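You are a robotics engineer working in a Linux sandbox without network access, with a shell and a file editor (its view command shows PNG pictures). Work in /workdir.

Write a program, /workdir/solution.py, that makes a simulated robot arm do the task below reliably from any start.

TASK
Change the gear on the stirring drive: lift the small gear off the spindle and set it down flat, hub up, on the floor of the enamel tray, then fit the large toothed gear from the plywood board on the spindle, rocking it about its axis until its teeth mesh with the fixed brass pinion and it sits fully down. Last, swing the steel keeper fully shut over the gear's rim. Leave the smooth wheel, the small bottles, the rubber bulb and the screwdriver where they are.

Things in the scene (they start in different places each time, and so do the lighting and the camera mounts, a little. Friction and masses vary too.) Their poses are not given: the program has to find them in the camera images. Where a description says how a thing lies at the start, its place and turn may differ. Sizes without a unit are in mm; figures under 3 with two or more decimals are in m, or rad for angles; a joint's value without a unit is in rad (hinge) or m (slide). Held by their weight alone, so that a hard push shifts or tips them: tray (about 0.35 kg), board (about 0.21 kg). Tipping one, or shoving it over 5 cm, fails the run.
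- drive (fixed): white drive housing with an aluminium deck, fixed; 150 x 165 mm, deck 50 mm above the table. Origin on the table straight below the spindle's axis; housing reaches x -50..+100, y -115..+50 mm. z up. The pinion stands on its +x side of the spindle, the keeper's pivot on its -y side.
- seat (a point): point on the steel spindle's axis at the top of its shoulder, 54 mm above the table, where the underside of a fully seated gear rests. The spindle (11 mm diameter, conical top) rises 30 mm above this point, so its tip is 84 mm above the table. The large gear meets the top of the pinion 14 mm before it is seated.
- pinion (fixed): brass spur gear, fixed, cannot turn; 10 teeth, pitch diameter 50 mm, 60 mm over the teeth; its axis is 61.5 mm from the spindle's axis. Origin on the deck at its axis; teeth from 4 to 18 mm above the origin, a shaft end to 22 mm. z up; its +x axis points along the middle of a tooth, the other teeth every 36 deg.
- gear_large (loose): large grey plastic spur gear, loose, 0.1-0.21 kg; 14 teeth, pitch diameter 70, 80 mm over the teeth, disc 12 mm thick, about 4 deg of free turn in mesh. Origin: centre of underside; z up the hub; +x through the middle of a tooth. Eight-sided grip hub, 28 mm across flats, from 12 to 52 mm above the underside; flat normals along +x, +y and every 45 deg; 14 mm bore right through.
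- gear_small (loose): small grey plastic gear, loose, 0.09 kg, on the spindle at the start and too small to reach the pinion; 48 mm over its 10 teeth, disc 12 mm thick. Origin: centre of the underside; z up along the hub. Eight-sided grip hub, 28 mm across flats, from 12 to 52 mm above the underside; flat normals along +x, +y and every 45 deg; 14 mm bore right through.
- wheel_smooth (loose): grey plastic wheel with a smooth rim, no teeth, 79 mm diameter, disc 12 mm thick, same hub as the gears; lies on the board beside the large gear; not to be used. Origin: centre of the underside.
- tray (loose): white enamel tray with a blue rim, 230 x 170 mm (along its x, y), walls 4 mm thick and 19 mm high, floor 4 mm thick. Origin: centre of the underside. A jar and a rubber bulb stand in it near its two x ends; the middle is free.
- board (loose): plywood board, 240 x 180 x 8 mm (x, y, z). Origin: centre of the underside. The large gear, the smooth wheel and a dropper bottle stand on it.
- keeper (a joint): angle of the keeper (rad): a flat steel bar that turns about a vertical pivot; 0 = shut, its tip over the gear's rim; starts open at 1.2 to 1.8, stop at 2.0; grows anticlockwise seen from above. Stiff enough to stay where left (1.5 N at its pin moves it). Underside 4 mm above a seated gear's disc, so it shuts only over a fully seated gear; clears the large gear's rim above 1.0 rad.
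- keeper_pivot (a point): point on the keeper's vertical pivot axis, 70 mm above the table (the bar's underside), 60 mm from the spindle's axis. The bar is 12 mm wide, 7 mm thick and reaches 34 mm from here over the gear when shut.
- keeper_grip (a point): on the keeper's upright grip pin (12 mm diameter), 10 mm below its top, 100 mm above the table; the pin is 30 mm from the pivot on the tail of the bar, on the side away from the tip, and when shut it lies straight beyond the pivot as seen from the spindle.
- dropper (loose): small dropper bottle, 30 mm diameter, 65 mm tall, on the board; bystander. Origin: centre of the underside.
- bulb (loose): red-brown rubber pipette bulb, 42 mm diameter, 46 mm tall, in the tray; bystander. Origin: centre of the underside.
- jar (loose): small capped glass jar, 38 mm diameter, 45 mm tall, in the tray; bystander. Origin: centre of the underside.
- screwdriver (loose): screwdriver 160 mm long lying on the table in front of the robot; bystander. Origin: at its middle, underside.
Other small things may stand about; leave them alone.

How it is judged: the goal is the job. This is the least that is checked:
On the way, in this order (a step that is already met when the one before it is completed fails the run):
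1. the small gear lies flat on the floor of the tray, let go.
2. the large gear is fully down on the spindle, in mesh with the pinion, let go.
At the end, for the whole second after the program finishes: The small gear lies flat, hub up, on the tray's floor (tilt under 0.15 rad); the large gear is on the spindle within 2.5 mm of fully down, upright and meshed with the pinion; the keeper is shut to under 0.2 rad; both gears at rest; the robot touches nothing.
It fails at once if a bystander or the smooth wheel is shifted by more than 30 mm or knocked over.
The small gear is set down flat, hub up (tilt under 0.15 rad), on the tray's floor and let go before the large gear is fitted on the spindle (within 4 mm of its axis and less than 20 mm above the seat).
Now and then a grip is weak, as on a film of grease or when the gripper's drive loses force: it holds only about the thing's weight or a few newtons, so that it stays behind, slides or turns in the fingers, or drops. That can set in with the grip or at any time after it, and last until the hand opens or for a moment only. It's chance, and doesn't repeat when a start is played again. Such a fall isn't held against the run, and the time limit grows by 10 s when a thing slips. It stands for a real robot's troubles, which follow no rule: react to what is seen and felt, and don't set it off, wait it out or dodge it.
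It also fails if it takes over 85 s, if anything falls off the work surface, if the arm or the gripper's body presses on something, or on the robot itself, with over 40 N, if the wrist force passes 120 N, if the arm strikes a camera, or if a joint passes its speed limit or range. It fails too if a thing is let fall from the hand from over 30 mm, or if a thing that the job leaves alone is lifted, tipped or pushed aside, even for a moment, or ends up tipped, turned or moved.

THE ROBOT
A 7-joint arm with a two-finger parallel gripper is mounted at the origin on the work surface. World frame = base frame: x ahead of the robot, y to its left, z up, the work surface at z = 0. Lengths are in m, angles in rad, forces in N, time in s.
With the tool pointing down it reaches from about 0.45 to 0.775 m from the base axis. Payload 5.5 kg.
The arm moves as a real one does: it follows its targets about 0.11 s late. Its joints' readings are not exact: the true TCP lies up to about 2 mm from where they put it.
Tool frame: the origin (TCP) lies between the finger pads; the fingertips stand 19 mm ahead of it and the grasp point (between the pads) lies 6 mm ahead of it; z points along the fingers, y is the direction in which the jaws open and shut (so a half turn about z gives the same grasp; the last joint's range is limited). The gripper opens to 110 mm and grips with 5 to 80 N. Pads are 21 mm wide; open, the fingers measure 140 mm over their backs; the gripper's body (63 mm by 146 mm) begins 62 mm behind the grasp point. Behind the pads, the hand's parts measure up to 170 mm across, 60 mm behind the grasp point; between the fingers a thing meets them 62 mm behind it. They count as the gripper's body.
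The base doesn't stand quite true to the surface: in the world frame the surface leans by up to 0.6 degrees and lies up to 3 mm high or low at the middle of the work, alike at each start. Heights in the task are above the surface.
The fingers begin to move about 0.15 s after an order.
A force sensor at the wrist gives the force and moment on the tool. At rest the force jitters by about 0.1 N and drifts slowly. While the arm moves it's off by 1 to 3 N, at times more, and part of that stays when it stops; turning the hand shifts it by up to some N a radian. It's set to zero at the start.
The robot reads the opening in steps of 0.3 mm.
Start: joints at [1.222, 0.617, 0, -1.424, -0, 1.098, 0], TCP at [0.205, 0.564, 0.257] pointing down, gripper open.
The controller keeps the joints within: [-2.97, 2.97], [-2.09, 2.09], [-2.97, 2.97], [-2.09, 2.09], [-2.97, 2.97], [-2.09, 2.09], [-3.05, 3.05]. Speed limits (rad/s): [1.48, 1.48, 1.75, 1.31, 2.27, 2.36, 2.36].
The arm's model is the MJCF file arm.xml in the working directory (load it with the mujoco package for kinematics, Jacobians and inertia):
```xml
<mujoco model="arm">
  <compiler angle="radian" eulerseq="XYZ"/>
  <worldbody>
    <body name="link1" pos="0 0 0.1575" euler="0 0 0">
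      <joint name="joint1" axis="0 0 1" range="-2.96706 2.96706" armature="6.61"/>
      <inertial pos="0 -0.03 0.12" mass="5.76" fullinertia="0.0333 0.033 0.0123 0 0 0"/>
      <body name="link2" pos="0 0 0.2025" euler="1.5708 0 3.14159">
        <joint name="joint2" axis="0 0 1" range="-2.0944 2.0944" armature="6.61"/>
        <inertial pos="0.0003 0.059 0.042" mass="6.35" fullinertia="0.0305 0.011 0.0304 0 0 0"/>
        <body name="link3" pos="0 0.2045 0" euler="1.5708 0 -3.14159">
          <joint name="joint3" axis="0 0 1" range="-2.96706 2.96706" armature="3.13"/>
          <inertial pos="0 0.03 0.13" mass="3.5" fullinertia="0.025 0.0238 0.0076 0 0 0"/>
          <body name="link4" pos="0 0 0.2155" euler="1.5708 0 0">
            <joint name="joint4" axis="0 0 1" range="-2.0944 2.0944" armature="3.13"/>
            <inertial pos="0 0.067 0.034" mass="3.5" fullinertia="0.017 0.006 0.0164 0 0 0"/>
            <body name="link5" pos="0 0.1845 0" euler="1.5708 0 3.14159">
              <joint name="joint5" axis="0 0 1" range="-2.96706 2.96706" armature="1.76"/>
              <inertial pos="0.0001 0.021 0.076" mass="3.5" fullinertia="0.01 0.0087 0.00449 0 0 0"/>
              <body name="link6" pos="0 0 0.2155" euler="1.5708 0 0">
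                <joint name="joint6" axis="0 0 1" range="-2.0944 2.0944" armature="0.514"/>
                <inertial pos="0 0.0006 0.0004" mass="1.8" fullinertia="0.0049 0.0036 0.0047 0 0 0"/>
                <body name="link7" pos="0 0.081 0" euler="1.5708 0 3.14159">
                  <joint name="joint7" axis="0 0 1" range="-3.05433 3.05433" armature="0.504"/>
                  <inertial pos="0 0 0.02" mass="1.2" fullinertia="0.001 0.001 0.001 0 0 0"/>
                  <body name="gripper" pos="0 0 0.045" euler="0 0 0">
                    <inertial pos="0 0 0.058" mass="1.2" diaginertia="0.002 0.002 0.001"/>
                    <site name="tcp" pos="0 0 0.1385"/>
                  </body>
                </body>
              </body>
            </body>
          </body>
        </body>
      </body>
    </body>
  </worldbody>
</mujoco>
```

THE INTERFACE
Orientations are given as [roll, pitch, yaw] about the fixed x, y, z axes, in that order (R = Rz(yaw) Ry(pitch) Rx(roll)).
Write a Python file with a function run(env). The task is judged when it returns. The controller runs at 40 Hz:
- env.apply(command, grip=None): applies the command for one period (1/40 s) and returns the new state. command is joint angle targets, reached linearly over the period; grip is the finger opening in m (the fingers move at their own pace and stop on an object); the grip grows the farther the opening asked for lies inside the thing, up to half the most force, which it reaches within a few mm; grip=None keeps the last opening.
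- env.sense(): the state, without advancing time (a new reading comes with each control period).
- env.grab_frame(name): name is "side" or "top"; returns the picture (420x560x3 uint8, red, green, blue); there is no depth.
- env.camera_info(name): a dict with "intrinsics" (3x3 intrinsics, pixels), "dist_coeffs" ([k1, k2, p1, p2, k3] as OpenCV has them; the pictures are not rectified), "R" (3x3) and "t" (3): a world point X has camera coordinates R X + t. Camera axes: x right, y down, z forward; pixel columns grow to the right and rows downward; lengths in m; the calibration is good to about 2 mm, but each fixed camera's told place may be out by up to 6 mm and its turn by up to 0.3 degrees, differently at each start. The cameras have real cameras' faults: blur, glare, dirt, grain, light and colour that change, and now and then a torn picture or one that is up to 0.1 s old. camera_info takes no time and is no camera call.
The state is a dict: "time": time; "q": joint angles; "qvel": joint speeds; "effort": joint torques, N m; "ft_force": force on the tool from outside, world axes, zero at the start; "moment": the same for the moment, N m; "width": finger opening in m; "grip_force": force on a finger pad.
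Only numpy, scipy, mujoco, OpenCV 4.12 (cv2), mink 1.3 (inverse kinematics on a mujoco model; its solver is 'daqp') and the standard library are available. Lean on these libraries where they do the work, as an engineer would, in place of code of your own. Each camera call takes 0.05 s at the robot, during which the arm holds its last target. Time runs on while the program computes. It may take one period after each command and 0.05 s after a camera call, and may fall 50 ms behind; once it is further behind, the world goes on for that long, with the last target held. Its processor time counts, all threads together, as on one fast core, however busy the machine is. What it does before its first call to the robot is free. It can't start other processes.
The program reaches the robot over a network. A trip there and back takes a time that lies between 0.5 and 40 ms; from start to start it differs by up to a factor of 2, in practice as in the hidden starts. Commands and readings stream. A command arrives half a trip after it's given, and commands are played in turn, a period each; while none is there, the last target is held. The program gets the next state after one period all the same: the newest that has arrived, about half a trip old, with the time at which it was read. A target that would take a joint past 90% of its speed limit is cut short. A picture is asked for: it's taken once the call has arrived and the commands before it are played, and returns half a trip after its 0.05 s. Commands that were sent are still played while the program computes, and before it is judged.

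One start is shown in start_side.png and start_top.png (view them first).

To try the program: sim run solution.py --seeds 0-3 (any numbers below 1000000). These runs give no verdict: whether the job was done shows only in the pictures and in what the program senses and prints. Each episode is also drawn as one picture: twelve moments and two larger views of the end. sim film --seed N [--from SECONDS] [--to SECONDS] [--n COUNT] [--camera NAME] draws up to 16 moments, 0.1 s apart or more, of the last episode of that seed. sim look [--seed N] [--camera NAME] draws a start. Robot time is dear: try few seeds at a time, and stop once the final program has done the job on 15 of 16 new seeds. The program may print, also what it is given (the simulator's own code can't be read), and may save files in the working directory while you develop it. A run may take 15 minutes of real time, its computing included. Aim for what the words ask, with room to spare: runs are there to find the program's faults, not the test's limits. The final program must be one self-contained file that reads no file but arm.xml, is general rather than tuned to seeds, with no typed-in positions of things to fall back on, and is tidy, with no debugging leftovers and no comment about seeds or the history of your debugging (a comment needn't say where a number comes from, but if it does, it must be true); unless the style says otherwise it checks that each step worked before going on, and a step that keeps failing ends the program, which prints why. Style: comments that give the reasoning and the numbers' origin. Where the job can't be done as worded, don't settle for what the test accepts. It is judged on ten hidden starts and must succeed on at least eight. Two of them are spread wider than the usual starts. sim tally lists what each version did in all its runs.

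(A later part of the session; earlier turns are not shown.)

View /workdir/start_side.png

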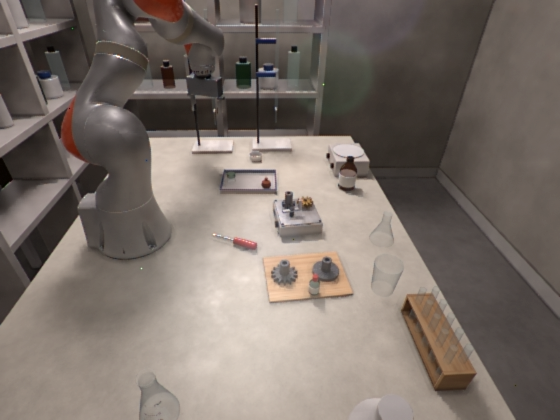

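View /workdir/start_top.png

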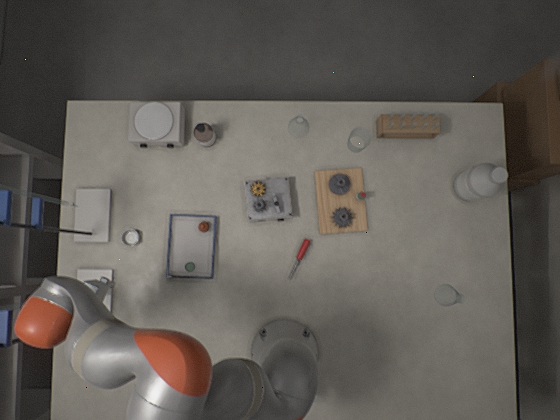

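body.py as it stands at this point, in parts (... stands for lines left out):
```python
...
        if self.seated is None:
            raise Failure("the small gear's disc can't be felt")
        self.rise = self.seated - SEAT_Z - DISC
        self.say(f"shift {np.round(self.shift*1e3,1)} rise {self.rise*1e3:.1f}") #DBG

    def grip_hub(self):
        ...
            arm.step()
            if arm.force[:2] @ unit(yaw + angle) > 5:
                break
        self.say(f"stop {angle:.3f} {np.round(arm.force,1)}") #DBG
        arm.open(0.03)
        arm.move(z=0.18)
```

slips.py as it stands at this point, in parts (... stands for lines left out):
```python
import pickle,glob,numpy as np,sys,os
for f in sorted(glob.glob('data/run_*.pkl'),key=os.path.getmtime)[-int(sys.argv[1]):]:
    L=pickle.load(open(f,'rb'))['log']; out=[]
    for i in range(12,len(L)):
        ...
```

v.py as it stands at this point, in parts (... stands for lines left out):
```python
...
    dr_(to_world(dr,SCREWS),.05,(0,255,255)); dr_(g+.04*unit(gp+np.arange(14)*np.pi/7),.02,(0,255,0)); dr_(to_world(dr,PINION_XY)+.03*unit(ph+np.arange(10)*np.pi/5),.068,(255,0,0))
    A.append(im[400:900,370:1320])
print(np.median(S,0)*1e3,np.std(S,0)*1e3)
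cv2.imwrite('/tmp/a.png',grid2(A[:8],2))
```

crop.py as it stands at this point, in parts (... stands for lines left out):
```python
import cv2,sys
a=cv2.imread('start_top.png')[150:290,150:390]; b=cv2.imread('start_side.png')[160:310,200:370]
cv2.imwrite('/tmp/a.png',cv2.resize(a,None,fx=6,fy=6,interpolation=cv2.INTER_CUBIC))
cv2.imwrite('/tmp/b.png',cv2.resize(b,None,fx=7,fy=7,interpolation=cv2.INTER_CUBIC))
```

```bash
cd /workdir; cat > full.py <<'E'
"""Change the gear on the stirring drive.

The top camera finds things, but at 3.5 mm a pixel and from a mount that may be a centimetre
out, while a gear has only 1.5 mm of play on the spindle. So the fine work is done by touch: the
hand feels where the spindle is through the small gear, which also calibrates the camera, and
every height is found by touching down. A gear that slips away is looked for with both cameras,
stood up again if need be, and the step is repeated.

Lengths are in m, angles in rad, forces in N. A pose on the table is (x, y, yaw).
"""
from collections import namedtuple

import cv2
import mink
import mujoco
import numpy as np
from scipy.ndimage import map_coordinates
from scipy.optimize import minimize

# Sizes from the task. Heights are above the table, places in the drive's frame.
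DECK_Z, SEAT_Z, PINION_TOP, SPINDLE_TOP = 0.050, 0.054, 0.068, 0.084
KEEPER_TOP, PIN_TOP, PIN_ARM, PIN_WIDTH = 0.077, 0.110, 0.030, 0.012
PINION_XY, PIVOT_XY = np.array([0.0615, 0.0]), np.array([0.0, -0.060])
HOUSING_XY, HOUSING_HALF = np.array([0.025, -0.0325]), np.array([0.075, 0.0825])
BOARD_HALF, BOARD_Z = np.array([0.120, 0.090]), 0.008
TRAY_HALF, TRAY_Z, TRAY_RIM_Z = np.array([0.115, 0.085]), 0.004, 0.021
DISC, HUB_TOP, HUB_WIDTH, TOOTH_PITCH = 0.012, 0.052, 0.028, 2 * np.pi / 14
# The deck's screws, measured in the top pictures: 10 mm in from the housing's corners.
SCREWS = np.array([[-0.040, 0.040], [0.090, 0.040], [-0.040, -0.105], [0.090, -0.105]])

# `settles`: a lean from which the gear, once let go, tips onto its underside with room to spare.
Gear = namedtuple("Gear", "name radius settles")
SMALL, LARGE = Gear("small gear", 0.024, 0.3), Gear("large gear", 0.040, 0.55)

DT = 1 / 40
TIP_AHEAD, PAD_BEHIND = 0.019, 0.013  # fingertips ahead of the TCP; grasp point behind the tips
JOINT_SPEEDS = np.array([1.48, 1.48, 1.75, 1.31, 2.27, 2.36, 2.36])
MODEL = mujoco.MjModel.from_xml_path("arm.xml")

# Fingertips above the disc when a hub is gripped: 2 mm over the pinion once the gear is seated.
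GRIP_GAP = 0.004
# Opening that passes round a hub (30.3 mm over its corners) yet lands on the small gear's disc.
AROUND_HUB = 0.038
# Fingertip height for carrying: the gear clears the keeper's pin, the tallest thing, by 19 mm.
TRAVEL_Z = 0.145
# How far a surface may be from its told height: 0.6 degrees of lean over half a metre, the
# table's 3 mm and the arm's 2 mm.
HEIGHT_DOUBT = 0.010


class Failure(Exception):
    """A step did not work; the text says why."""


# ---------------------------------------------------------------------------------- geometry

def rot(angle):
    c, s = np.cos(angle), np.sin(angle)
    return np.array([[c, -s], [s, c]])


def unit(angle):
    return np.stack([np.cos(angle), np.sin(angle)], -1)


def bearing(xy):
    return np.arctan2(xy[1], xy[0])


def wrap(angle, period):
    """The equivalent of `angle` nearest to zero."""
    return (angle + period / 2) % period - period / 2


def ring(radius, count):
    return radius * unit(np.arange(count) * 2 * np.pi / count)


def grid(low, high, step):
    axes = [np.arange(a, b + step / 2, step) for a, b in zip(low, high)]
    return np.stack(np.meshgrid(*axes, indexing="ij"), -1)


def to_world(pose, points):
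    return np.asarray(points) @ rot(pose[2]).T + pose[:2]


def to_local(pose, points):
    return (np.asarray(points) - pose[:2]) @ rot(pose[2])


def inside(pose, half, points):
    return np.all(abs(to_local(pose, points)) < half, axis=-1)


def maximise(score, start, steps, budget=200):
    """Place and value of a local maximum of `score`; `steps` gives each variable's scale."""
    start, steps = np.asarray(start, float), np.asarray(steps, float)
    simplex = np.vstack([np.zeros(len(start)), np.eye(len(start))])
    best = minimize(lambda u: -score(start + u * steps), simplex[0], method="Nelder-Mead",
                    options=dict(initial_simplex=simplex, xatol=0.03, fatol=np.inf, maxfev=budget))
    return start + best.x * steps, -best.fun


def peaks(score, points, count=1, apart=0.0):
    """The best `count` places of a score map that lie at least `apart` from each other."""
    score, found = score.copy(), []
    for _ in range(count):
        found.append(points[np.unravel_index(score.argmax(), score.shape)])
        score[np.linalg.norm(points - found[-1], axis=-1) < apart] = -np.inf
    return found


def work_area(step):
    """Table points within the arm's reach, with room for the things that overhang it."""
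    return grid((0.15, -0.72), (0.96, 0.72), step)


# ------------------------------------------------------------------------- seeing the layout

def blur(channel, pixels):
    return cv2.GaussianBlur(channel, (0, 0), pixels)


class Picture:
    """Several frames of a still scene, merged, and sampled at world points."""

    def __init__(self, frames, info):
        self.info, self.nudge = info, np.zeros(2)
        stack = np.array(frames, np.float32)
        # The exposure flickers: level it. Dropping each pixel's extremes removes a torn frame.
        level = stack[:, ::4, ::4].mean(axis=(1, 2), keepdims=True)
        stack *= level.mean(axis=0) / level
        rgb = (stack.sum(0) - stack.max(0) - stack.min(0)) / (len(frames) - 2)
        # Stuck pixels are in every frame; the lens blurs real detail, so they stand far outside
        # the range of their eight neighbours.
        around = np.ones((3, 3), np.uint8)
        around[1, 1] = 0
        stuck = (rgb > cv2.dilate(rgb, around) + 50) | (rgb < 0.4 * cv2.erode(rgb, around) - 5)
        rgb = np.where(stuck.any(axis=2, keepdims=True), cv2.medianBlur(rgb, 3), rgb) + 4
        # Logarithms turn the light's strength and tint into offsets, which contrasts cancel.
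        self.light = np.log(rgb.mean(axis=2))
        self.warm = np.log(rgb[..., 0] / rgb[..., 2])
        self.red = np.log(rgb[..., 0] / rgb[..., 1])

    def pixels(self, xy, z):
        """(column, row) of world points: OpenCV's lens model, without projectPoints' Jacobian."""
        R, K = self.info["R"], self.info["intrinsics"]
        cam = np.asarray(xy) @ R[:, :2].T + np.asarray(z)[..., None] * R[:, 2] + self.info["t"]
        x, y = cam[..., 0] / cam[..., 2], cam[..., 1] / cam[..., 2]
        k1, k2, p1, p2, k3 = self.info["dist_coeffs"]
        r2 = x * x + y * y
        gain = 1 + r2 * (k1 + r2 * (k2 + r2 * k3))
        u = x * gain + 2 * p1 * x * y + p2 * (r2 + 2 * x * x)
        v = y * gain + p1 * (r2 + 2 * y * y) + 2 * p2 * x * y
        return np.stack([K[0, 0] * u + K[0, 2], K[1, 1] * v + K[1, 2]], -1) + self.nudge

    def at(self, channel, xy, z):
        uv = self.pixels(xy, z)
        return map_coordinates(channel, [uv[..., 1], uv[..., 0]], order=1, mode="nearest")


class Rectangle:
    """A rectangle known by how warmth runs across its edge: (outward offset, weight) pairs."""

    def __init__(self, name, half, z, profile):
        self.name, self.z = name, z
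        self.weights = np.array([weight for _, weight in profile])
        along, ones = np.linspace(-0.92, 0.92, 24), np.ones(24)
        self.points = np.array([
            np.vstack([side for sign in (-1, 1) for side in (
                np.c_[along * half[0], sign * ones * (half[1] + offset)],
                np.c_[sign * ones * (half[0] + offset), along * half[1]])])
            for offset, _ in profile])

    def contrast(self, pic, pose):
        # Saturating it makes a faint edge all round beat a strong edge on two sides.
        across = self.weights @ pic.at(pic.warm, to_world(pose, self.points), self.z)
        return np.tanh(across / 0.15).mean()

    def find(self, pic):
        """Correlate the edge with a plan view at every turn, then refine the best three."""
        step, reach = 0.005, 33
        area = work_area(step)
        plan = pic.at(blur(pic.warm, 0.8), area, self.z)
        plan = np.clip(plan - np.median(plan), -0.3, 0.3)
        guesses = []
        for yaw in np.radians(range(-90, 90, 4)):
            kernel = np.zeros((2 * reach + 1,) * 2, np.float32)
            cells = np.rint(self.points @ rot(yaw).T / step).astype(int) + reach
            np.add.at(kernel, (cells[..., 0], cells[..., 1]), self.weights[:, None])
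            response = cv2.filter2D(plan, -1, kernel, borderType=cv2.BORDER_CONSTANT)
            guesses.append([*area[np.unravel_index(response.argmax(), response.shape)], yaw])
        guesses.sort(key=lambda pose: -self.contrast(pic, pose))
        fits = [maximise(lambda pose: self.contrast(pic, pose), guess, (0.003, 0.003, 0.02))
                for guess in guesses[:3]]
        pose, quality = max(fits, key=lambda fit: fit[1])
        if quality < 0.4:  # true fits score 0.7 to 1
            raise Failure(f"the {self.name} is not to be seen")
        return pose


# Plywood is warmer than the table beside it; the tray's blue rim is colder than both its sides.
BOARD = Rectangle("board", BOARD_HALF, BOARD_Z, [(-0.005, 1), (0.005, -1)])
TRAY = Rectangle("tray", TRAY_HALF, TRAY_RIM_Z, [(-0.011, 0.5), (-0.002, -1), (0.008, 0.5)])


def find_drive(pic):
    """The brass pinion gives the drive's place. The dark spots round it (four screws, the
    keeper's pivot, the pinion's shaft) tell it from other warm things and give the turn."""
    area = work_area(0.003)
    plan = pic.at(pic.warm, area, PINION_TOP)
    plan = np.clip(plan - np.median(plan), 0, 0.8)
    radius = np.linalg.norm(grid((-0.045, -0.045), (0.045, 0.045), 0.003), axis=-1)
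    brass, deck = (radius > 0.006) & (radius < 0.024), (radius > 0.032) & (radius < 0.045)
    response = cv2.filter2D(plan, -1, brass / brass.sum() - deck / deck.sum())
    spots = np.vstack([SCREWS, PIVOT_XY, PINION_XY])
    heights = np.array([DECK_Z] * 4 + [KEEPER_TOP, PINION_TOP + 0.004])[:, None]
    circles = np.array([ring(radius, 10) for radius in [0.007] * 4 + [0.011, 0.010]])

    def darkness(pose):
        centres = to_world(pose, spots)[:, None]
        around = np.median(pic.at(pic.light, centres + circles, heights), axis=1)
        middle = pic.at(pic.light, centres + ring(0.0015, 4), heights).mean(axis=1)
        return np.tanh((around - middle) / 0.4).mean()

    fits = []
    for pinion in peaks(response, area, 4, 0.04):
        poses = [np.r_[pinion - rot(yaw) @ PINION_XY, yaw] for yaw in np.radians(range(0, 360, 2))]
        fits.append(maximise(darkness, max(poses, key=darkness), (0.002, 0.002, 0.02)))
    pose, quality = max(fits, key=lambda fit: fit[1])
    if quality < 0.4:  # true fits score about 0.8
        raise Failure("the drive is not to be seen")
    return np.r_[pose[:2], wrap(pose[2], 2 * np.pi)]


def find_discs(pic, board):
    """Centres of the large gear and the smooth wheel: two grey discs on the warm wood, of which
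    the gear ripples 14 times round its pitch circle."""
    z = BOARD_Z + DISC - 0.003
    places = to_world(board, grid(0.03 - BOARD_HALF, BOARD_HALF - 0.03, 0.004))

    def disc(xy, inner, outer):
        xy = np.asarray(xy)[..., None, :]
        # The coldest few samples may be the neighbour or the table, not wood.
        wood = np.sort(pic.at(pic.warm, xy + ring(outer, 28), z), axis=-1)[..., 3:].mean(axis=-1)
        return wood - pic.at(pic.warm, xy + ring(inner, 28), z).mean(axis=-1)

    found = []
    wave = np.exp(14j * np.arange(112) * 2 * np.pi / 112)
    pitch_circles = np.array([ring(radius, 112) for radius in (0.033, 0.035, 0.037)])
    for guess in peaks(disc(places, 0.028, 0.045) + disc(places, 0.018, 0.045), places, 2, 0.07):
        centre, _ = maximise(lambda xy: sum(disc(xy, r, r + 0.008) for r in (0.028, 0.032, 0.036)),
                             guess, (0.002, 0.002))
        ripple = abs(np.mean(pic.at(pic.warm, centre + pitch_circles, z) * wave))
        found.append((ripple / abs(disc(centre, 0.024, 0.046)), centre))
    (plain, wheel), (toothed, gear) = sorted(found, key=lambda item: item[0])
    if toothed < 2 * plain:  # the ratio is 4 or more in a fair picture
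        raise Failure("the large gear can't be told from the smooth wheel")
    return gear, wheel


class Layout:
    """Where things stand at the start, in the top camera's version of the world frame."""

    STEP = 0.003

    def __init__(self, top, side):
        self.views = top, side
        self.board, self.tray, self.drive = BOARD.find(top), TRAY.find(top), find_drive(top)
        self.large, wheel = find_discs(top, self.board)

        # The two mounts are out differently: slide the side view until it agrees with the top.
        def agreement(nudge):
            side.nudge = nudge
            return BOARD.contrast(side, self.board) + TRAY.contrast(side, self.tray)

        side.nudge = max(grid((-7, -7), (7, 7), 0.5).reshape(-1, 2), key=agreement)

        # The dropper's cap and the bulb are red; the jar's dark green cap is at the other end.
        on_board = to_world(self.board, grid(-BOARD_HALF, BOARD_HALF, 0.003))
        dropper, = peaks(top.at(blur(top.red, 1), on_board, 0.068), on_board)
        floor = to_world(self.tray, grid(0.02 - TRAY_HALF, TRAY_HALF - 0.02, 0.003))
        bulb, = peaks(top.at(blur(top.red, 3), floor, 0.030), floor)
        floor = floor[to_local(self.tray, floor)[..., 0] * to_local(self.tray, bulb)[0] < 0]
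        jar, = peaks(-top.at(blur(top.light + 2 * top.red, 3), floor, 0.049), floor)
        # (centre, radius, top)
        self.bystanders = [(dropper, 0.015, 0.073), (bulb, 0.021, 0.050), (jar, 0.019, 0.049),
                           (wheel, 0.040, BOARD_Z + DISC), (wheel, 0.015, BOARD_Z + HUB_TOP)]
        self.relief = self.draw_relief(top)

    def draw_relief(self, top):
        """Height of the highest thing over each cell of the work area, the gears left out."""
        area = work_area(self.STEP)
        redness = top.at(blur(top.red, 1), area, 0.015)
        tray = inside(self.tray, TRAY_HALF, area)
        housing = np.r_[to_world(self.drive, HOUSING_XY), self.drive[2]]
        layers = [(redness > np.median(redness) + 0.45, 0.028),  # the screwdriver's handle
                  (inside(self.board, BOARD_HALF, area), BOARD_Z), (tray, TRAY_Z),
                  (tray & ~inside(self.tray, TRAY_HALF - 0.004, area), TRAY_RIM_Z),
                  (inside(housing, HOUSING_HALF, area), DECK_Z)]
        # The open keeper lies roughly along the drive's x, its pin on the pinion's side.
        parts = [(PINION_XY, 0.030, PINION_TOP), ((0, 0), 0.006, SPINDLE_TOP),
                 (PIVOT_XY + (PIN_ARM, 0), 0.012, PIN_TOP)]
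        parts += [(PIVOT_XY + (x, 0), 0.010, KEEPER_TOP) for x in (-0.028, -0.014, 0, 0.014)]
        posts = self.bystanders + [(to_world(self.drive, xy), r, z) for xy, r, z in parts]
        layers += [(np.linalg.norm(area - xy, axis=-1) < r, z) for xy, r, z in posts]
        return np.max([mask * z for mask, z in layers], axis=0).astype(np.float32)

    def heights(self, margin, spread=cv2.dilate):
        """A function giving the highest (with cv2.erode: lowest) level within `margin` of points."""
        size = 2 * round(margin / self.STEP) + 1
        relief = spread(self.relief, cv2.getStructuringElement(cv2.MORPH_ELLIPSE, (size, size)))
        corner, last = work_area(1.0)[0, 0], np.array(relief.shape) - 1

        def lookup(xy):
            cell = np.clip(np.rint((xy - corner) / self.STEP).astype(int), 0, last)
            return relief[cell[..., 0], cell[..., 1]]

        return lookup


# --------------------------------------------------------------------- finding a fallen gear

class Lie:
    """How a gear lies: the place of its middle, the height of its lowest point, and a vector
    `lean` that points where the hub leans and is as long as the angle from upright."""

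    MIDDLE = 0.022
    CIRCLE = ring(1.0, 14)

    def __init__(self, gear, xy, lowest, lean=(0.0, 0.0)):
        self.lowest, self.angle, self.towards = lowest, np.hypot(*lean), bearing(lean)
        level, s, c = unit(self.towards), np.sin(self.angle), np.cos(self.angle)
        self.axis = np.array([s * level[0], s * level[1], c])
        circle = self.CIRCLE @ [[c * level[0], c * level[1], -s], [-level[1], level[0], 0]]
        # Rims of disc and hub. The disc's is taken half way up the teeth, as blur shows it.
        radii = np.array([gear.radius - 0.003] * 2 + [HUB_WIDTH / 2] * 2)[:, None, None]
        rims = radii * circle + np.outer([0, DISC, DISC, HUB_TOP], self.axis)[:, None]
        self.origin = np.array([*(xy - self.MIDDLE * self.axis[:2]), lowest - rims[..., 2].min()])
        self.rims = (rims + self.origin).reshape(2, -1, 3)

    def draw(self, pic, mask, corner=0, zoom=1):
        """Fill the gear's silhouette into `mask`, a zoomed window of the picture."""
        pixels = (pic.pixels(self.rims[..., :2], self.rims[..., 2]) - corner + 0.5) * zoom - 0.5
        for part in np.rint(pixels * 16).astype(np.int32):
            cv2.fillConvexPoly(mask, cv2.convexHull(part), 1, shift=4)
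        return mask


def gear_evidence(before, now, taken, ignored):
    """Per pixel: positive where a dark grey thing has come, negative where none has.

    `taken` is the sought gear's lie in the picture `before`, from which it is painted out.
    """
    def covered(lie):
        mask = lie.draw(before, np.zeros(before.light.shape, np.uint8))
        return cv2.dilate(mask, np.ones((3, 3), np.uint8), iterations=3)

    def change(old, new):
        # Lamp flicker lays bands over the rows; gears are too small to move a row's median.
        difference = new - cv2.inpaint(old * 50, covered(taken), 3, cv2.INPAINT_NS) / 50
        return difference - np.median(difference, axis=1, keepdims=True)

    lighter, warmer = change(before.light, now.light), change(before.warm, now.warm)
    table = cv2.medianBlur(np.uint8(now.light * 40), 61) / 40
    dark = np.clip((table - now.light) / 0.4, 0, 1)
    strength = np.where(lighter < 0, -lighter, lighter * dark) + np.maximum(-warmer, warmer * dark)
    # Dark before and dark now says little either way, so it costs less than plain table does.
    evidence = np.minimum(strength / 0.6, 1) - 0.4 + 0.25 * dark * (strength < 0.15)
    for lie in ignored:
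        evidence[covered(lie) > 0] = -0.1
    return evidence.astype(np.float32)


def find_gear(layout, views, gear, taken, ignored):
    """Fit the gear's silhouette to what has changed in both views. A shadow can pass for part
    of a gear in one view, but hardly in two."""
    evidence = [gear_evidence(old, new, taken, ignored) for old, new in zip(layout.views, views)]
    highest, lowest = layout.heights(gear.radius), layout.heights(0.012, cv2.erode)
    area = work_area(0.005)
    area = area[(np.linalg.norm(area, axis=-1) > 0.3) & (np.linalg.norm(area, axis=-1) < 0.85)]
    blobs = layout.views[0].at(blur(evidence[0], gear.radius / 0.006), area, lowest(area) + 0.02)
    on_side = np.pi / 2 + np.arctan2(gear.radius - HUB_WIDTH / 2, HUB_TOP - DISC)
    zoom, reach, fits = 3, 36, []

    def lie_of(x, y, z, *lean):
        xy = np.array([x, y])  # it neither floats nor sinks into what is under it
        return Lie(gear, xy, np.clip(z, lowest(xy), highest(xy)), lean or (0.0, 0.0))

    for xy in peaks(blobs, area, 2, 0.05):
        windows = []
        for pic, image in zip(layout.views, evidence):
            corner = np.rint(pic.pixels(xy, lowest(xy) + 0.02)) - reach
            patch = cv2.getRectSubPix(image, (2 * reach + 1,) * 2, tuple(corner + reach))
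            # Count in upright silhouettes, so that a near and a far camera weigh the same.
            size = lie_of(*xy, 0).draw(pic, np.zeros_like(image, np.uint8)).sum() * zoom ** 2
            windows.append((pic, corner, cv2.resize(patch, None, fx=zoom, fy=zoom) / max(size, 1)))

        def score(values):
            lie = lie_of(*values)
            return sum(np.vdot(lie.draw(pic, np.zeros_like(patch), corner, zoom), patch)
                       for pic, corner, patch in windows)

        start, steps = [*xy, lowest(xy) + 0.002], [0.008, 0.008, 0.008, 0.25, 0.25]
        upright, quality = maximise(score, start, steps[:3], 100)
        fits.append((upright, quality * 1.06))  # a lean has to earn its two extra variables
        leans = sorted(ring(on_side, 12), key=lambda lean: -score([*start, *lean]))[:4]
        fits.append(maximise(score, [*upright, 0, 0], steps, 150))
        fits += [maximise(score, [*start, *lean], steps, 200) for lean in leans]
    values, quality = max(fits, key=lambda fit: fit[1])
    print('fits',[(round(float(q),2),round(float(np.hypot(*v[3:])),2) if len(v)>3 else 0) for v,q in fits], np.round(values,3)) #DBG
    if quality < 0.15:  # a clear view in both cameras scores about 0.8
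        raise Failure(f"the {gear.name} is not to be seen")
    return lie_of(*values)


# ----------------------------------------------------------------------------------- the arm

def hand_rotation(jaw, tilt):
    """Fingers down, jaws opening along the heading `jaw`, then tipped about that line so that
    the wrist leans by `tilt` towards the heading jaw - 90 degrees."""
    y, down = np.r_[unit(jaw), 0], np.array([0, 0, -1.0])
    z = np.cos(tilt) * down + np.sin(tilt) * np.cross(y, down)
    return np.c_[np.cross(y, z), y, z]


def hand_points(opening):
    """Points on fingers, body and wrist, in the tool's axes, from between the fingertips."""
    fingers = [(x, side * (opening / 2 + y), -z) for x in (-0.0105, 0, 0.0105) for side in (-1, 1)
               for y in (0, 0.015) for z in (0, 0.02, 0.04, 0.06)]
    body = [(x, y, -z) for x in (-0.032, 0, 0.032) for y in np.linspace(-0.085, 0.085, 13)
            for z in (0.073, 0.10, 0.13)]
    wrist = [(x, y, -z) for x, y in ring(0.07, 16) for z in (0.19, 0.24, 0.29)]
    return np.array(fingers + body + wrist)


def ease(u):
    """Minimum-jerk progress; its peak speed is 1.875 and its peak acceleration 5.77."""
    return u ** 3 * (10 - 15 * u + 6 * u * u)


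def beyond(value, band):
    """The part of `value` that exceeds a dead band."""
    return value - np.clip(value, -band, band)


class Arm:
    """Cartesian control. `pos` is the target for the point between the fingertips."""

    def __init__(self, env):
        self.env, self.state, self.data = env, env.sense(), mujoco.MjData(MODEL)
        self.ik = mink.Configuration(MODEL, self.state["q"])
        self.limits = [mink.ConfigurationLimit(MODEL, min_distance_from_limits=0.015)]
        reach = mink.FrameTask("tcp", "site", 1.0, 0.3, lm_damping=1e-3)
        # The spare joint (the third) is held near zero, which keeps the elbow up.
        elbow = mink.PostureTask(MODEL, [0, 0, 0.02, 0, 0, 0, 0])
        elbow.set_target(np.zeros(7))
        self.tasks = reach, elbow
        self.pos, self.jaw = self.measure()
        self.tilt, self.opening, self.holding = 0.0, 0.110, False
        self.tare(0)

    @property
    def force(self):
        return self.state["ft_force"] - self.offset[:3]

    @property
    def twist(self):
        return self.state["moment"][2] - self.offset[5]

    @property
    def width(self):
        return self.state["width"]

    def weak(self):
        """A sound grip presses with 40 N."""
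        return self.state["grip_force"] < 15

    def measure(self):
        """Fingertip point and jaw heading from the joint readings."""
        self.data.qpos[:] = self.state["q"]
        mujoco.mj_kinematics(MODEL, self.data)
        tcp = self.data.site("tcp")
        R = tcp.xmat.reshape(3, 3)
        return tcp.xpos + TIP_AHEAD * R[:, 2], bearing(R[:, 1])

    def solve(self, pos, jaw, tilt, rounds):
        R = hand_rotation(jaw, tilt)
        self.tasks[0].set_target(mink.SE3.from_rotation_and_translation(
            mink.SO3.from_matrix(R), pos - TIP_AHEAD * R[:, 2]))
        for _ in range(rounds):
            speeds = mink.solve_ik(self.ik, self.tasks, DT, "daqp", 1e-8, limits=self.limits)
            self.ik.integrate_inplace(speeds, DT)
        return self.ik.q

    def step(self):
        self.state = self.env.apply(self.solve(self.pos, self.jaw, self.tilt, 2), self.opening)
        if self.holding and self.width < HUB_WIDTH - 0.006:
            self.holding = False
            raise Failure("the gear slipped out of the fingers")

    def wait(self, seconds):
        for _ in range(round(seconds / DT)):
            self.step()

    def tare(self, settle=0.15):
        """Zero the force sensor, whose offset changes with every large move."""
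        self.wait(settle)
        readings = []
        for _ in range(4):
            self.step()
            readings.append(np.r_[self.state["ft_force"], self.state["moment"]])
        self.offset = np.mean(readings, axis=0)

    def headings(self, jaw, xy, then=0.0):
        """`jaw` give or take half turns, least wrist motion first, leaving the last joint room
        for a further turn by `then`."""
        square = bearing(xy) + np.pi / 2  # the heading with the last joint at zero
        now = self.jaw - bearing(self.pos) - np.pi / 2
        turns = wrap(jaw - square, np.pi) + np.pi * np.array([-1, 0, 1])
        turns = turns[(abs(turns) < 2.7) & (abs(turns + then) < 2.7)]
        return square + turns[np.argsort(abs(turns - now))]

    def path(self, xy=None, z=None, jaw=None, tilt=None, bulge=0.0):
        """u -> (pos, jaw, tilt) for u from 0 to 1: an arc round the base, which never cuts inside
        the arm's least reach, pushed outwards by `bulge` half way."""
        xy = self.pos[:2] if xy is None else xy
        a = np.array([np.hypot(*self.pos[:2]), bearing(self.pos), self.pos[2], self.jaw, self.tilt])
        given = np.hypot(*xy), bearing(xy), z, jaw, tilt
        b = np.array([old if new is None else new for old, new in zip(a, given)])

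        def point(u):
            radius, angle, height, heading, tipped = a + u * (b - a)
            radius += 4 * bulge * u * (1 - u)
            return np.array([*radius * unit(angle), height]), heading, tipped

        return point

    def rehearse(self, path):
        """Joint angles at eight steps along a path, or None if the arm can't keep to it."""
        knots, misses = [self.ik.q], []
        for u in np.linspace(0.125, 1, 8):
            knots.append(self.solve(*path(u), 4))
            misses.append(abs(self.tasks[0].compute_error(self.ik)) / ([0.004] * 3 + [0.05] * 3))
        self.ik.update(knots[0])
        return np.array(knots) if np.max(misses) < 1 else None

    def follow(self, path, least_time=0.15, until=None):
        """Run a path at up to 1.5 m/s^2 and 80% of the joints' speed limits.
        Returns True if `until()` cut it short."""
        knots = self.rehearse(path)
        if knots is None:
            raise Failure(f"the place {np.round(path(1)[0], 3)} is out of reach")
        joint_time = 1.875 * np.max(8 * abs(np.diff(knots, axis=0)) / JOINT_SPEEDS) / 0.8
        hand_time = np.sqrt(5.77 * np.linalg.norm(path(1)[0] - self.pos) / 1.5)
        count = int(np.ceil(max(least_time, joint_time, hand_time) / DT))
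        most = 25 + np.linalg.norm(self.force)
        for i in range(1, count + 1):
            self.pos, self.jaw, self.tilt = path(ease(i / count))
            self.step()
            if np.linalg.norm(self.force) > most:
                # The arm runs about six periods behind its target: go back to before the bump.
                self.pos, self.jaw, self.tilt = path(ease(max(i - 8, 0) / count))
                self.wait(0.3)
                raise Failure("the hand ran into something")
            if until and until():
                return True
        return False

    def move(self, xy=None, z=None, jaw=None, tilt=None):
        self.follow(self.path(xy, z, jaw, tilt))

    def open(self, width):
        self.holding, self.opening = False, width
        for _ in range(30):
            self.step()
            if abs(self.width - width) < 0.0015:
                break

    def close(self, width):
        """Grip something `width` thick, slowly enough to push it into place. Is it there?"""
        while self.opening > width - 0.010:
            self.opening -= 0.05 * DT
            self.step()
        self.wait(0.2)  # the fingers' own delay
        return width - 0.002 < self.width < width + 0.004

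    def give_way(self):
        """Yield to a sideways force. The arm gives about 1 mm per 10 N and answers 0.15 s late,
        so 0.5 mm/s per N is about as brisk as stays steady."""
        self.pos[:2] += np.clip(0.0005 * beyond(self.force[:2], 1.5), -0.008, 0.008) * DT

    def touch(self, lowest, expected, comply=False, direction=np.array([0, 0, -1.0])):
        """Lower the hand until something carries it. Returns that height, or None at `lowest`.

        A hard stop peaks at up to 3 N per mm/s, so the hand goes at 22 mm/s where it should
        meet nothing, and at 11 mm/s below the height `expected`.
        """
        while self.pos[2] > lowest:
            self.pos += direction * (0.022 if self.pos[2] > expected else 0.011) * DT
            if comply:
                self.give_way()
                self.jaw += np.clip(0.5 * beyond(self.twist, 0.06), -0.15, 0.15) * DT
            self.step()
            if self.force @ direction < -5:
                # Take back the lead that the target has on the arm.
                self.pos += direction * ((self.measure()[0] - self.pos) @ direction)
                self.wait(0.15)
                return self.pos[2]
        return None

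    def feel_wall(self, direction, travel):
        """Creep sideways until stopped. Returns how far along `direction` that was, or None."""
        for _ in range(int(travel / (0.008 * DT))):
            self.pos[:2] += direction * 0.008 * DT
            self.step()
            if self.force[:2] @ direction < -5:
                self.pos[:2] = self.measure()[0][:2]
                return self.pos[:2] @ direction
        return None

    def centre_in_play(self):
        """Go to the middle of a held gear's play on the spindle (3 mm, 4 with the arm's give)
        along the jaws' line. False if there is no spindle in the bore."""
        start, along = self.pos[:2].copy(), unit(self.jaw)
        ahead = self.feel_wall(along, 0.008)
        behind = None if ahead is None else self.feel_wall(-along, 0.010)
        self.move(start if behind is None else start + along * ((ahead - behind) / 2 - start @ along))
        return behind is not None


# ----------------------------------------------------------------------------------- the job

class Job:
    """Each step does what the state of things calls for next and returns True once it has
    checked that its goal is met, so that the same code serves first tries and retries."""

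    def __init__(self, env):
        self.env, self.arm = env, Arm(env)
        self.home = self.arm.pos.copy(), self.arm.jaw
        self.layout = self.large = None  # `large`: where the large gear stands, while that is known
        self.spindle = self.seated = None  # fingertip place over the spindle, and on a seated disc
        self.shift, self.rise = np.zeros(2), 0.0  # from the camera's world to the arm's
        self.held_at = self.held_lean = 0.0  # grasp point up the gear's axis; gear's lean less hand's

    def say(self, text):
        print(f"{self.arm.state['time']:5.1f} s  {text}")

    def persist(self, goal, step, *args):
        failures = 0
        for _ in range(12):
            try:
                if step(*args):
                    return self.say(f"done: {goal}")
            except Failure as why:
                self.say(f"{goal}: {why}")
                failures += 1
                if failures == 4:
                    break
        raise Failure(f"gave up on: {goal}")

    def run(self):
        self.persist("see the layout", self.survey)
        self.persist("feel the spindle's x", self.centre_on_spindle, 0.0)
        self.persist("feel the spindle's y", self.centre_on_spindle, np.pi / 2)
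        self.persist("feel the seat's height", self.measure_seat)
        self.persist("small gear into the tray", self.move_small)
        self.persist("large gear onto the spindle", self.fit_large)
        self.persist("shut the keeper", self.shut_keeper)

    # Getting about

    def look(self):
        return [Picture([self.env.grab_frame(name) for _ in range(count)], self.env.camera_info(name))
                for name, count in (("top", 6), ("side", 4))]

    def survey(self):
        self.layout = Layout(*self.look())
        self.large, self.spindle = self.layout.large, self.layout.drive[:2]
        self.say(f"nudge {self.layout.views[1].nudge}") #DBG
        return True

    def clear_height(self):
        """A gear held askew hangs up to 60 mm below the fingertips."""
        return TRAVEL_Z + (0.04 if self.arm.holding and self.held_lean else 0.0)

    def go_up(self):
        if self.arm.pos[2] < self.clear_height() - 0.002:
            self.arm.move(z=self.clear_height())

    def go_over(self, xy, jaw, tilt=0.0):
        self.go_up()
        self.arm.move(xy, self.clear_height(), jaw, tilt)

    def carry(self, gear, xy, jaw, tilt=0.0):
        """Like go_over, but bowed away from the bystanders, on which the gear might drop."""
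        self.go_up()

        def cost(bulge):
            path = self.arm.path(xy, bulge=bulge)
            track = np.array([path(u)[0][:2] for u in np.linspace(0, 1, 30)]) - self.shift
            overlap = sum(np.maximum(gear.radius + r + 0.02 - np.linalg.norm(track - at, axis=1), 0)
                          for at, r, _ in self.layout.bystanders)
            reach = np.linalg.norm(track, axis=1)
            strays = bulge != 0 and (reach.min() < 0.44 or reach.max() > 0.73)
            return overlap.mean() + 0.02 * abs(bulge) + strays

        bulge = min((0, -0.03, 0.03, -0.06, 0.06), key=cost)
        self.arm.follow(self.arm.path(xy, self.clear_height(), jaw, tilt, bulge))

    def near_spindle(self, within):
        return np.linalg.norm(self.arm.pos[:2] - self.spindle) < within

    def roomiest(self, options, opening):
        """Of (grasp point, jaw, tilt, dislike) options, the reachable one that leaves the hand
        most room. Returns (fingertip point, jaw, tilt)."""
        arm, points = self.arm, hand_points(opening)
        near, wide = self.layout.heights(0.003), self.layout.heights(0.012)
        ranked = []
        for grasp, jaw, tilt, dislike in options:
            R = hand_rotation(jaw, tilt)
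            tips = grasp + PAD_BEHIND * R[:, 2]
            hand = points @ R.T + tips
            # Fingertips that would dip into the floor just stop on it; that is no collision.
            z = np.maximum(hand[:, 2], grasp[2] - 0.008)
            overlap = np.max(near(hand[:, :2]) - z, initial=0)
            cost = overlap + 0.2 * np.max(wide(hand[:, :2]) - z, initial=0) + dislike
            ranked.append((cost, overlap, tips + [*self.shift, self.rise], jaw, tilt))
        for _, overlap, tips, jaw, tilt in sorted(ranked, key=lambda option: option[0]):
            knots = arm.rehearse(arm.path(tips[:2], tips[2], jaw, tilt)) if overlap < 0.02 else None
            # A straight wrist (sixth joint near zero) would spin the joints on either side of it.
            if knots is not None and knots[:, 5].min() > 0.3:
                self.say(f"hand: overlap {overlap:.3f} jaw {jaw:.2f} tilt {tilt:.2f} q {np.round(knots[-1],2)}") #DBG
                return tips, jaw, tilt
        raise Failure("there is no room for the hand")

    # Finding the spindle by touch

    def centre_on_spindle(self, turn):
        """Centre the hand on the small gear's hub along one of the drive's axes."""
        arm = self.arm
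        # The camera may be 20 mm out; after the first axis, only across it.
        arm.opening = 0.068 if turn else 0.078
        if arm.pos[2] > PIN_TOP:
            self.go_over(self.spindle, arm.headings(self.layout.drive[2], self.spindle, np.pi / 2)[0])
            arm.move(z=KEEPER_TOP + 0.012)
        arm.open(arm.opening)
        # Turning anticlockwise keeps both fingers out of the quarter where the keeper's pin is.
        arm.move(jaw=arm.jaw + wrap(self.layout.drive[2] + turn - arm.jaw - 0.5, np.pi) + 0.5)
        arm.tare()
        along = unit(arm.jaw)
        for _ in range(round(7 / DT)):
            # The hub can't come to the fingers, so the hand goes where the first one is pushed.
            push = arm.force[:2] @ along
            arm.pos[:2] += along * np.clip(0.0008 * beyond(push, 0.5), -0.012, 0.012) * DT
            if abs(push) < 4:
                arm.opening -= (0.05 if arm.opening > 0.062 else 0.028) * DT
            arm.step()
            if arm.opening < HUB_WIDTH - 0.008:
                break
        arm.wait(0.15)
        if arm.width < HUB_WIDTH - 0.002:
            raise Failure("the small gear's hub is not where the camera saw it")
        if not arm.centre_in_play() or arm.weak():
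            raise Failure("the spindle can't be felt through the grip")
        self.spindle = arm.pos[:2].copy()
        self.shift = self.spindle - self.layout.drive[:2]
        return True

    def measure_seat(self):
        """Both gears' discs are 12 mm thick, so the small one shows what fully down feels like."""
        arm, told = self.arm, SEAT_Z + DISC
        arm.open(AROUND_HUB)
        arm.move(z=told + HEIGHT_DOUBT)
        arm.tare()
        self.seated = arm.touch(told - HEIGHT_DOUBT, told + 0.005)
        if self.seated is None:
            raise Failure("the small gear's disc can't be felt")
        self.rise = self.seated - told
        self.say(f"shift {np.round(self.shift*1e3,1)} rise {self.rise*1e3:.1f}") #DBG
        return True

    def feel_disc(self):
        """Height above fully down of a gear on the spindle, by resting the open fingers on its
        disc; None if there is none. The jaws lie along the drive's y, clear of the pinion."""
        arm = self.arm
        arm.open(AROUND_HUB)
        jaw = arm.headings(self.layout.drive[2] + np.pi / 2, self.spindle, -1.8)[0]
        if not self.near_spindle(0.003):
            self.go_over(self.spindle, jaw)
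        elif abs(wrap(jaw - arm.jaw, np.pi)) > 0.02:
            arm.move(self.spindle, arm.pos[2] + 0.002, jaw)
        else:
            arm.move(self.spindle, arm.pos[2] + 0.002)
        arm.tare()
        z = arm.touch(self.seated - 0.003, self.seated + 0.018)
        self.say(f"disc {z and (z-self.seated)*1e3}") #DBG
        # On the pinion it stands 14 mm high; anything well above that is not threaded on.
        return None if z is None or z > self.seated + 0.020 else z - self.seated

    # Picking up and setting down

    def grip_hub(self, jaw=None):
        """From resting on a disc, grip the hub. False if it is not between the fingers."""
        arm = self.arm
        arm.move(z=arm.pos[2] + GRIP_GAP, jaw=jaw)
        arm.holding = arm.close(HUB_WIDTH)
        self.held_at, self.held_lean = DISC + GRIP_GAP + PAD_BEHIND, 0.0
        self.say(f"gripped {arm.holding} {arm.width:.4f} {arm.state['grip_force']:.1f}") #DBG
        return arm.holding

    def lift(self):
        """Lift straight up. If the pads' force fails, put the gear back at once instead of
        carrying it off, and return False."""
        arm, start = self.arm, self.arm.pos[2]
        if not arm.follow(arm.path(z=self.clear_height()), until=arm.weak):
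            return True
        self.say("the grip is weak: putting the gear back")
        arm.wait(0.2)
        arm.touch(start - 0.002, start + 0.003, comply=True)
        arm.open(AROUND_HUB + 0.006)
        return False

    def stand(self, gear, places, floor):
        """Set the held gear down on its underside at one of `places`.
        Returns True if it was then felt to lie flat on the floor."""
        arm = self.arm
        # Beyond 45 degrees the hand comes too near the table: gravity does the rest.
        left = np.clip(beyond(self.held_lean, 0.78), -gear.settles, gear.settles)
        z = floor + self.held_at * np.cos(left) + gear.radius * np.sin(abs(left))
        options = [(np.r_[xy, z], jaw, left - self.held_lean, 0.001 * (rank + abs(jaw - arm.jaw)))
                   for rank, xy in enumerate(places)
                   for jaw in bearing(xy) + np.pi / 2 + np.radians(range(-135, 136, 15))]
        tips, jaw, tilt = self.roomiest(options, 0.044)
        self.carry(gear, tips[:2], jaw, tilt)
        # The gear may have slid up to 36 mm down the fingers without falling.
        arm.move(z=tips[2] + 0.042)
        arm.tare()
        if arm.touch(tips[2] - HEIGHT_DOUBT - 0.01, tips[2] + 0.008) is None:
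            raise Failure(f"nothing was felt under the {gear.name}")
        self.say(f"floor {(arm.pos[2]-tips[2])*1e3:.1f}") #DBG
        if self.held_lean:
            arm.open(0.050)
            back = arm.pos - 0.05 * hand_rotation(jaw, tilt)[:, 2]
            arm.move(back[:2], back[2])
            return False
        arm.open(AROUND_HUB)
        disc = floor + DISC + self.rise
        z = arm.touch(disc - HEIGHT_DOUBT, disc + HEIGHT_DOUBT)
        self.say(f"flat {z and (z-disc)*1e3}") #DBG
        return z is not None and z < disc + HEIGHT_DOUBT

    # After a fall

    def search(self, gear):
        """Go back to the start pose, where the arm hides and shades what it did in the first
        pictures, and find the gear by what has changed since."""
        layout, (pos, jaw) = self.layout, self.home
        self.go_up()
        self.arm.opening = 0.110
        self.arm.move(z=0.20, tilt=0.0)
        self.arm.move(pos[:2], pos[2], jaw)
        self.arm.wait(0.2)
        if gear is SMALL:
            taken, ignored = Lie(SMALL, layout.drive[:2], SEAT_Z), []
        else:
            taken, ignored = Lie(LARGE, layout.large, BOARD_Z), [self.small_lie]
        lie = find_gear(layout, self.look(), gear, taken, ignored)
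        self.say(f"the {gear.name} is at {np.round(lie.origin, 3)}, leaning {lie.angle:.2f} rad")
        return lie

    def rests_on(self, lie, gear, pose, half):
        """Does it stand upright with its whole disc inside a rectangle?"""
        return lie.angle < 0.15 and inside(pose, half - gear.radius, lie.origin[:2])

    def threaded(self, lie):
        """If it seems to sit on the spindle, go there, so that the next round feels for it."""
        if lie.angle > 0.35 or np.linalg.norm(lie.origin[:2] - self.layout.drive[:2]) > 0.008:
            return False
        self.go_over(self.spindle, self.arm.headings(self.layout.drive[2] + np.pi / 2, self.spindle)[0])
        return True

    def grip_fallen(self, lie):
        """Grip the hub with the jaws square to the gear's axis. If it lies on its side, the hand
        leans towards the hub, to share the righting between this lean and the opposite one."""
        arm, held_at, opening = self.arm, 0.036, 0.052
        grasp = lie.origin + held_at * lie.axis
        angle = lie.angle if lie.angle > 0.15 else 0.0
        options = []
        for towards in [lie.towards] if angle else np.radians(range(0, 180, 15)):
            for jaw in arm.headings(towards + np.pi / 2, grasp):
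                sign = np.sign(np.cos(jaw - towards - np.pi / 2))
                for tilt in {min(angle, 0.8), 0.0, 0.3, 0.55, 0.8}:
                    if abs(angle - tilt) < 1.55:
                        options.append((grasp, jaw, sign * tilt, 0.02 * (angle - tilt) ** 2))
        tips, jaw, tilt = self.roomiest(options, opening)
        ahead = hand_rotation(jaw, tilt)[:, 2]
        start = tips - 0.06 * ahead
        arm.opening = opening
        self.go_over(start[:2], jaw, tilt)
        arm.move(z=start[2])
        arm.tare()
        if arm.touch(tips[2], tips[2] + 0.008, direction=ahead) is not None:
            self.say(f"stopped short {(arm.pos[2]-tips[2])*1e3:.1f}") #DBG
            arm.move(z=arm.pos[2] + 0.002)
        if not arm.close(HUB_WIDTH):
            self.say(f"width {arm.width}") #DBG
            arm.open(max(opening, arm.width + 0.01))
            arm.move(start[:2], start[2])
            raise Failure("the fallen gear's hub is not between the fingers")
        arm.holding, self.held_at = True, held_at
        self.held_lean = angle * np.sign(np.cos(jaw - lie.towards - np.pi / 2)) - tilt
        if abs(self.held_lean) + abs(tilt) < 0.01:
            self.held_lean = 0.0
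        self.lift()

    # The three parts of the task

    def move_small(self):
        tray = self.layout.tray
        if self.arm.holding:
            # The middle is free; further across the tray there may be more room for a leaning hand.
            flat = self.stand(SMALL, to_world(tray, [(0, 0), (0, -0.03), (0, 0.03)]), TRAY_Z)
            self.small_lie = Lie(SMALL, self.arm.pos[:2] - self.shift, TRAY_Z)
            return flat
        if self.near_spindle(0.03) and self.feel_disc() is not None and self.grip_hub():
            self.lift()
            return False
        self.small_lie = lie = self.search(SMALL)
        if self.rests_on(lie, SMALL, tray, TRAY_HALF - 0.004):
            return True
        if not self.threaded(lie):
            self.grip_fallen(lie)
        return False

    def pick_large(self):
        """Two grips at right angles slide the gear into the middle of the hand, so that its
        bore is where the small gear's was."""
        arm, xy, disc = self.arm, self.large + self.shift, BOARD_Z + DISC + self.rise
        self.large = None
        self.go_up()
        arm.opening = 0.054
        self.go_over(xy, arm.headings(bearing(xy), xy, np.pi / 2)[0])
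        arm.move(z=disc + HEIGHT_DOUBT + 0.002)
        if not arm.close(HUB_WIDTH):
            arm.open(0.054)
            raise Failure("the large gear's hub is not where the camera saw it")
        arm.open(0.050)
        arm.move(jaw=arm.jaw + np.pi / 2)
        arm.tare()
        if arm.touch(disc - HEIGHT_DOUBT, disc + 0.006) is None or not self.grip_hub():
            raise Failure("the large gear can't be felt on the board")
        if not self.lift():
            self.large = xy - self.shift

    def rock(self):
        """Press the gear on the pinion with 8 N and rock it, through more than a tooth's pitch
        each way, until it gives. At 0.22 rad/s the 4 degrees of free turn last 0.3 s, twice the
        arm's delay."""
        arm, pressed = self.arm, False
        swings = iter(arm.jaw + TOOTH_PITCH * np.array([0.3, -0.8, 0.8]))
        goal = next(swings)
        for _ in range(round(7 / DT)):
            if pressed:
                arm.jaw += np.clip(goal - arm.jaw, -0.22 * DT, 0.22 * DT)
                if abs(goal - arm.jaw) < 1e-6:
                    goal = next(swings, goal)
            arm.pos[2] -= np.clip(0.0004 * (8 - arm.force[2]), -0.003, 0.003) * DT
            arm.give_way()
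            arm.step()
            # Meshed teeth no longer carry the gear, and they resist the turn.
            if (pressed and arm.force[2] < 2.5) or abs(arm.twist) > 0.4 or arm.weak():
                arm.jaw += wrap(arm.measure()[1] - arm.jaw, np.pi)
                return
            pressed = pressed or arm.force[2] > 5

    def mesh(self):
        """Lower the held gear over the spindle, rock it into mesh and let go."""
        arm, down = self.arm, self.seated + GRIP_GAP
        arm.tare()
        for rocked in range(3):
            z = arm.touch(self.seated - 0.003, down + SPINDLE_TOP - SEAT_Z + 0.002, comply=True)
            self.say(f"fit {z and (z-down)*1e3} {np.round((arm.pos[:2]-self.spindle)*1e3,1)} {arm.jaw:.3f}") #DBG
            if z is None:
                raise Failure("nothing was felt under the large gear")
            if z > down + 0.022:
                # Too high for the pinion: it has slid down the fingers, or sits on the spindle's tip.
                arm.move(z=z + 0.001)
                if not arm.centre_in_play():
                    raise Failure("the large gear's bore missed the spindle")
                break
            if z < down + 0.002 or arm.weak() or rocked == 2:
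                break
            self.rock()
        arm.open(AROUND_HUB)

    def fit_large(self):
        arm, layout = self.arm, self.layout
        if arm.holding:  # picked up after a fall, or held so that it would not go on: start afresh
            if self.stand(LARGE, [layout.large], BOARD_Z):
                self.large = arm.pos[:2] - self.shift
            return False
        # With the jaws towards the pinion, the pads' faces take its one-sided push.
        jaw = arm.headings(layout.drive[2], self.spindle)[0]
        height = self.feel_disc() if self.near_spindle(0.03) else None
        if height is not None and height < 0.0015:
            return True
        if height is not None and self.grip_hub(jaw):
            self.mesh()
        elif self.large is not None:
            self.pick_large()
            if arm.holding:
                self.carry(LARGE, self.spindle, arm.headings(jaw, self.spindle)[0])
                self.mesh()
        else:
            lie = self.search(LARGE)
            if self.rests_on(lie, LARGE, layout.board, BOARD_HALF + 0.02):  # some overhang is fine
                self.large = lie.origin[:2]
            elif not self.threaded(lie):
                self.grip_fallen(lie)
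        return False

    def shut_keeper(self):
        """The steel bar hardly shows on the aluminium deck, so its angle is not looked for:
        jaws closing across the pin's whole range bring it to the middle of that range."""
        arm, yaw, middle = self.arm, self.layout.drive[2], 1.5
        pivot, z = self.spindle + rot(yaw) @ PIVOT_XY, KEEPER_TOP + 0.015 + self.rise

        def pin(angle):
            return pivot + PIN_ARM * unit(yaw + angle - np.pi / 2)

        # After a failed swing the pin is where the hand left it.
        if np.linalg.norm(arm.pos[:2] - pivot) < PIN_ARM + 0.005:
            middle = max(wrap(bearing(arm.pos[:2] - pivot) + np.pi / 2 - yaw, 2 * np.pi), 0.3)
        arm.open(max(arm.width, 0.030))
        arm.move(z=PIN_TOP + 0.015)
        arm.opening = 0.046
        arm.move(pin(middle), jaw=arm.headings(yaw + middle, pivot, -middle - 0.2)[0])
        arm.follow(arm.path(z=z), 0.8)
        if not arm.close(PIN_WIDTH):
            raise Failure("the pin is not between the fingers")
        # Caged rather than gripped, the pin keeps to its own circle without straining the pivot.
        arm.open(PIN_WIDTH + 0.002)
        shut_jaw = arm.jaw - middle

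        def at(angle):
            return np.r_[pin(angle), z], shut_jaw + angle, 0.0

        arm.follow(lambda u: at(middle + u * (0.15 - middle)), 1.5)
        arm.tare()
        for angle in np.arange(0.15, -0.25, -0.25 * DT):
            arm.pos, arm.jaw, _ = at(angle)
            arm.step()
            if arm.force[:2] @ unit(yaw + angle) > 4:
                break
        else:
            raise Failure("the keeper's stop was not felt")
        self.say(f"stop {angle:.3f}") #DBG
        # The pin trails the target by about 0.08 rad: the cage's slack and the arm's delay.
        if angle > 0.03:
            raise Failure("the keeper is stuck short of shut")
        arm.open(0.030)
        self.go_up()
        arm.wait(0.2)
        return True


def run(env):
    job = Job(env)
    try:
        job.run()
    except Failure as why:
        job.say(f"stopped, {why}")
E
cat > build.sh <<'E'
grep -v '#DBG' full.py > solution.py
{ cat full.py rec.py; cat <<'F'
def run(env):
    env=Rec(env); job=Job(env)
    try: job.run()
    except Failure as why: job.say(f"stopped, {why}")
    finally: env.save()
F
} > dev.py
E
sh build.sh
cat > t1.py <<'E'
import full as S, pickle,glob,os,numpy as np,cv2,time,sys
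from util import grid2
np.set_printoptions(suppress=True)
A=[]
def tile(lay,views,lie):
    row=[]
    for p0,p in zip(lay.views,views):
        c=np.rint(p0.pixels(lie.origin[:2],lie.origin[2]+.02))-25
        im=cv2.resize(cv2.getRectSubPix(np.exp(p.light),(51,51),tuple(c+25)),None,fx=4,fy=4,interpolation=cv2.INTER_CUBIC); im=cv2.cvtColor(np.clip(im*230/im.max(),0,255).astype(np.uint8),cv2.COLOR_GRAY2BGR)
        m=lie.draw(p0,np.zeros((204,204),np.uint8),c,4); cv2.drawContours(im,cv2.findContours(m,0,1)[0],-1,(0,0,255),1); row.append(im)
    return np.hstack(row)
if __name__=='__main__':
  for f in sorted(glob.glob('data/run_*.pkl'),key=os.path.getmtime):
    d=pickle.load(open(f,'rb')); F={c:[x[2] for x in d['frames'] if x[1]==c] for c in('top','side')}
    v0=[S.Picture(F[c][:5],d['info'][c]) for c in F]; v1=[S.Picture(F[c][-5:],d['info'][c]) for c in F]
    t=time.process_time(); lay=S.Layout(*v0); t1=time.process_time()
    print(f,v0[1].nudge,'%.2f'%(t1-t))
    lie=S.find_gear(lay,v1,S.SMALL,S.Lie(S.SMALL,lay.drive[:2],.054),[S.Lie(S.LARGE,lay.drive[:2],.054)] if '175480' not in f else [])
    print('  small',np.round(S.to_local(lay.tray,lie.origin[:2])*1e3,1),round(lie.lowest,3),round(lie.angle,2),'%.2f'%(time.process_time()-t1)); A.append(tile(lay,v1,lie))
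    lie=S.find_gear(lay,v0,S.LARGE,S.Lie(S.LARGE,lay.large,.008),[])
    print('  large',np.round((lie.origin[:2]-lay.large)*1e3,1),round(lie.lowest,3),round(lie.angle,2)); A.append(tile(lay,v0,lie))
  cv2.imwrite('/tmp/a.png',grid2(A,4)); cv2.imwrite('/tmp/b.png',np.uint8(lay.relief[::-1,::-1]*2300))
E
OMP_NUM_THREADS=1 OPENBLAS_NUM_THREADS=1 python t1.py
```

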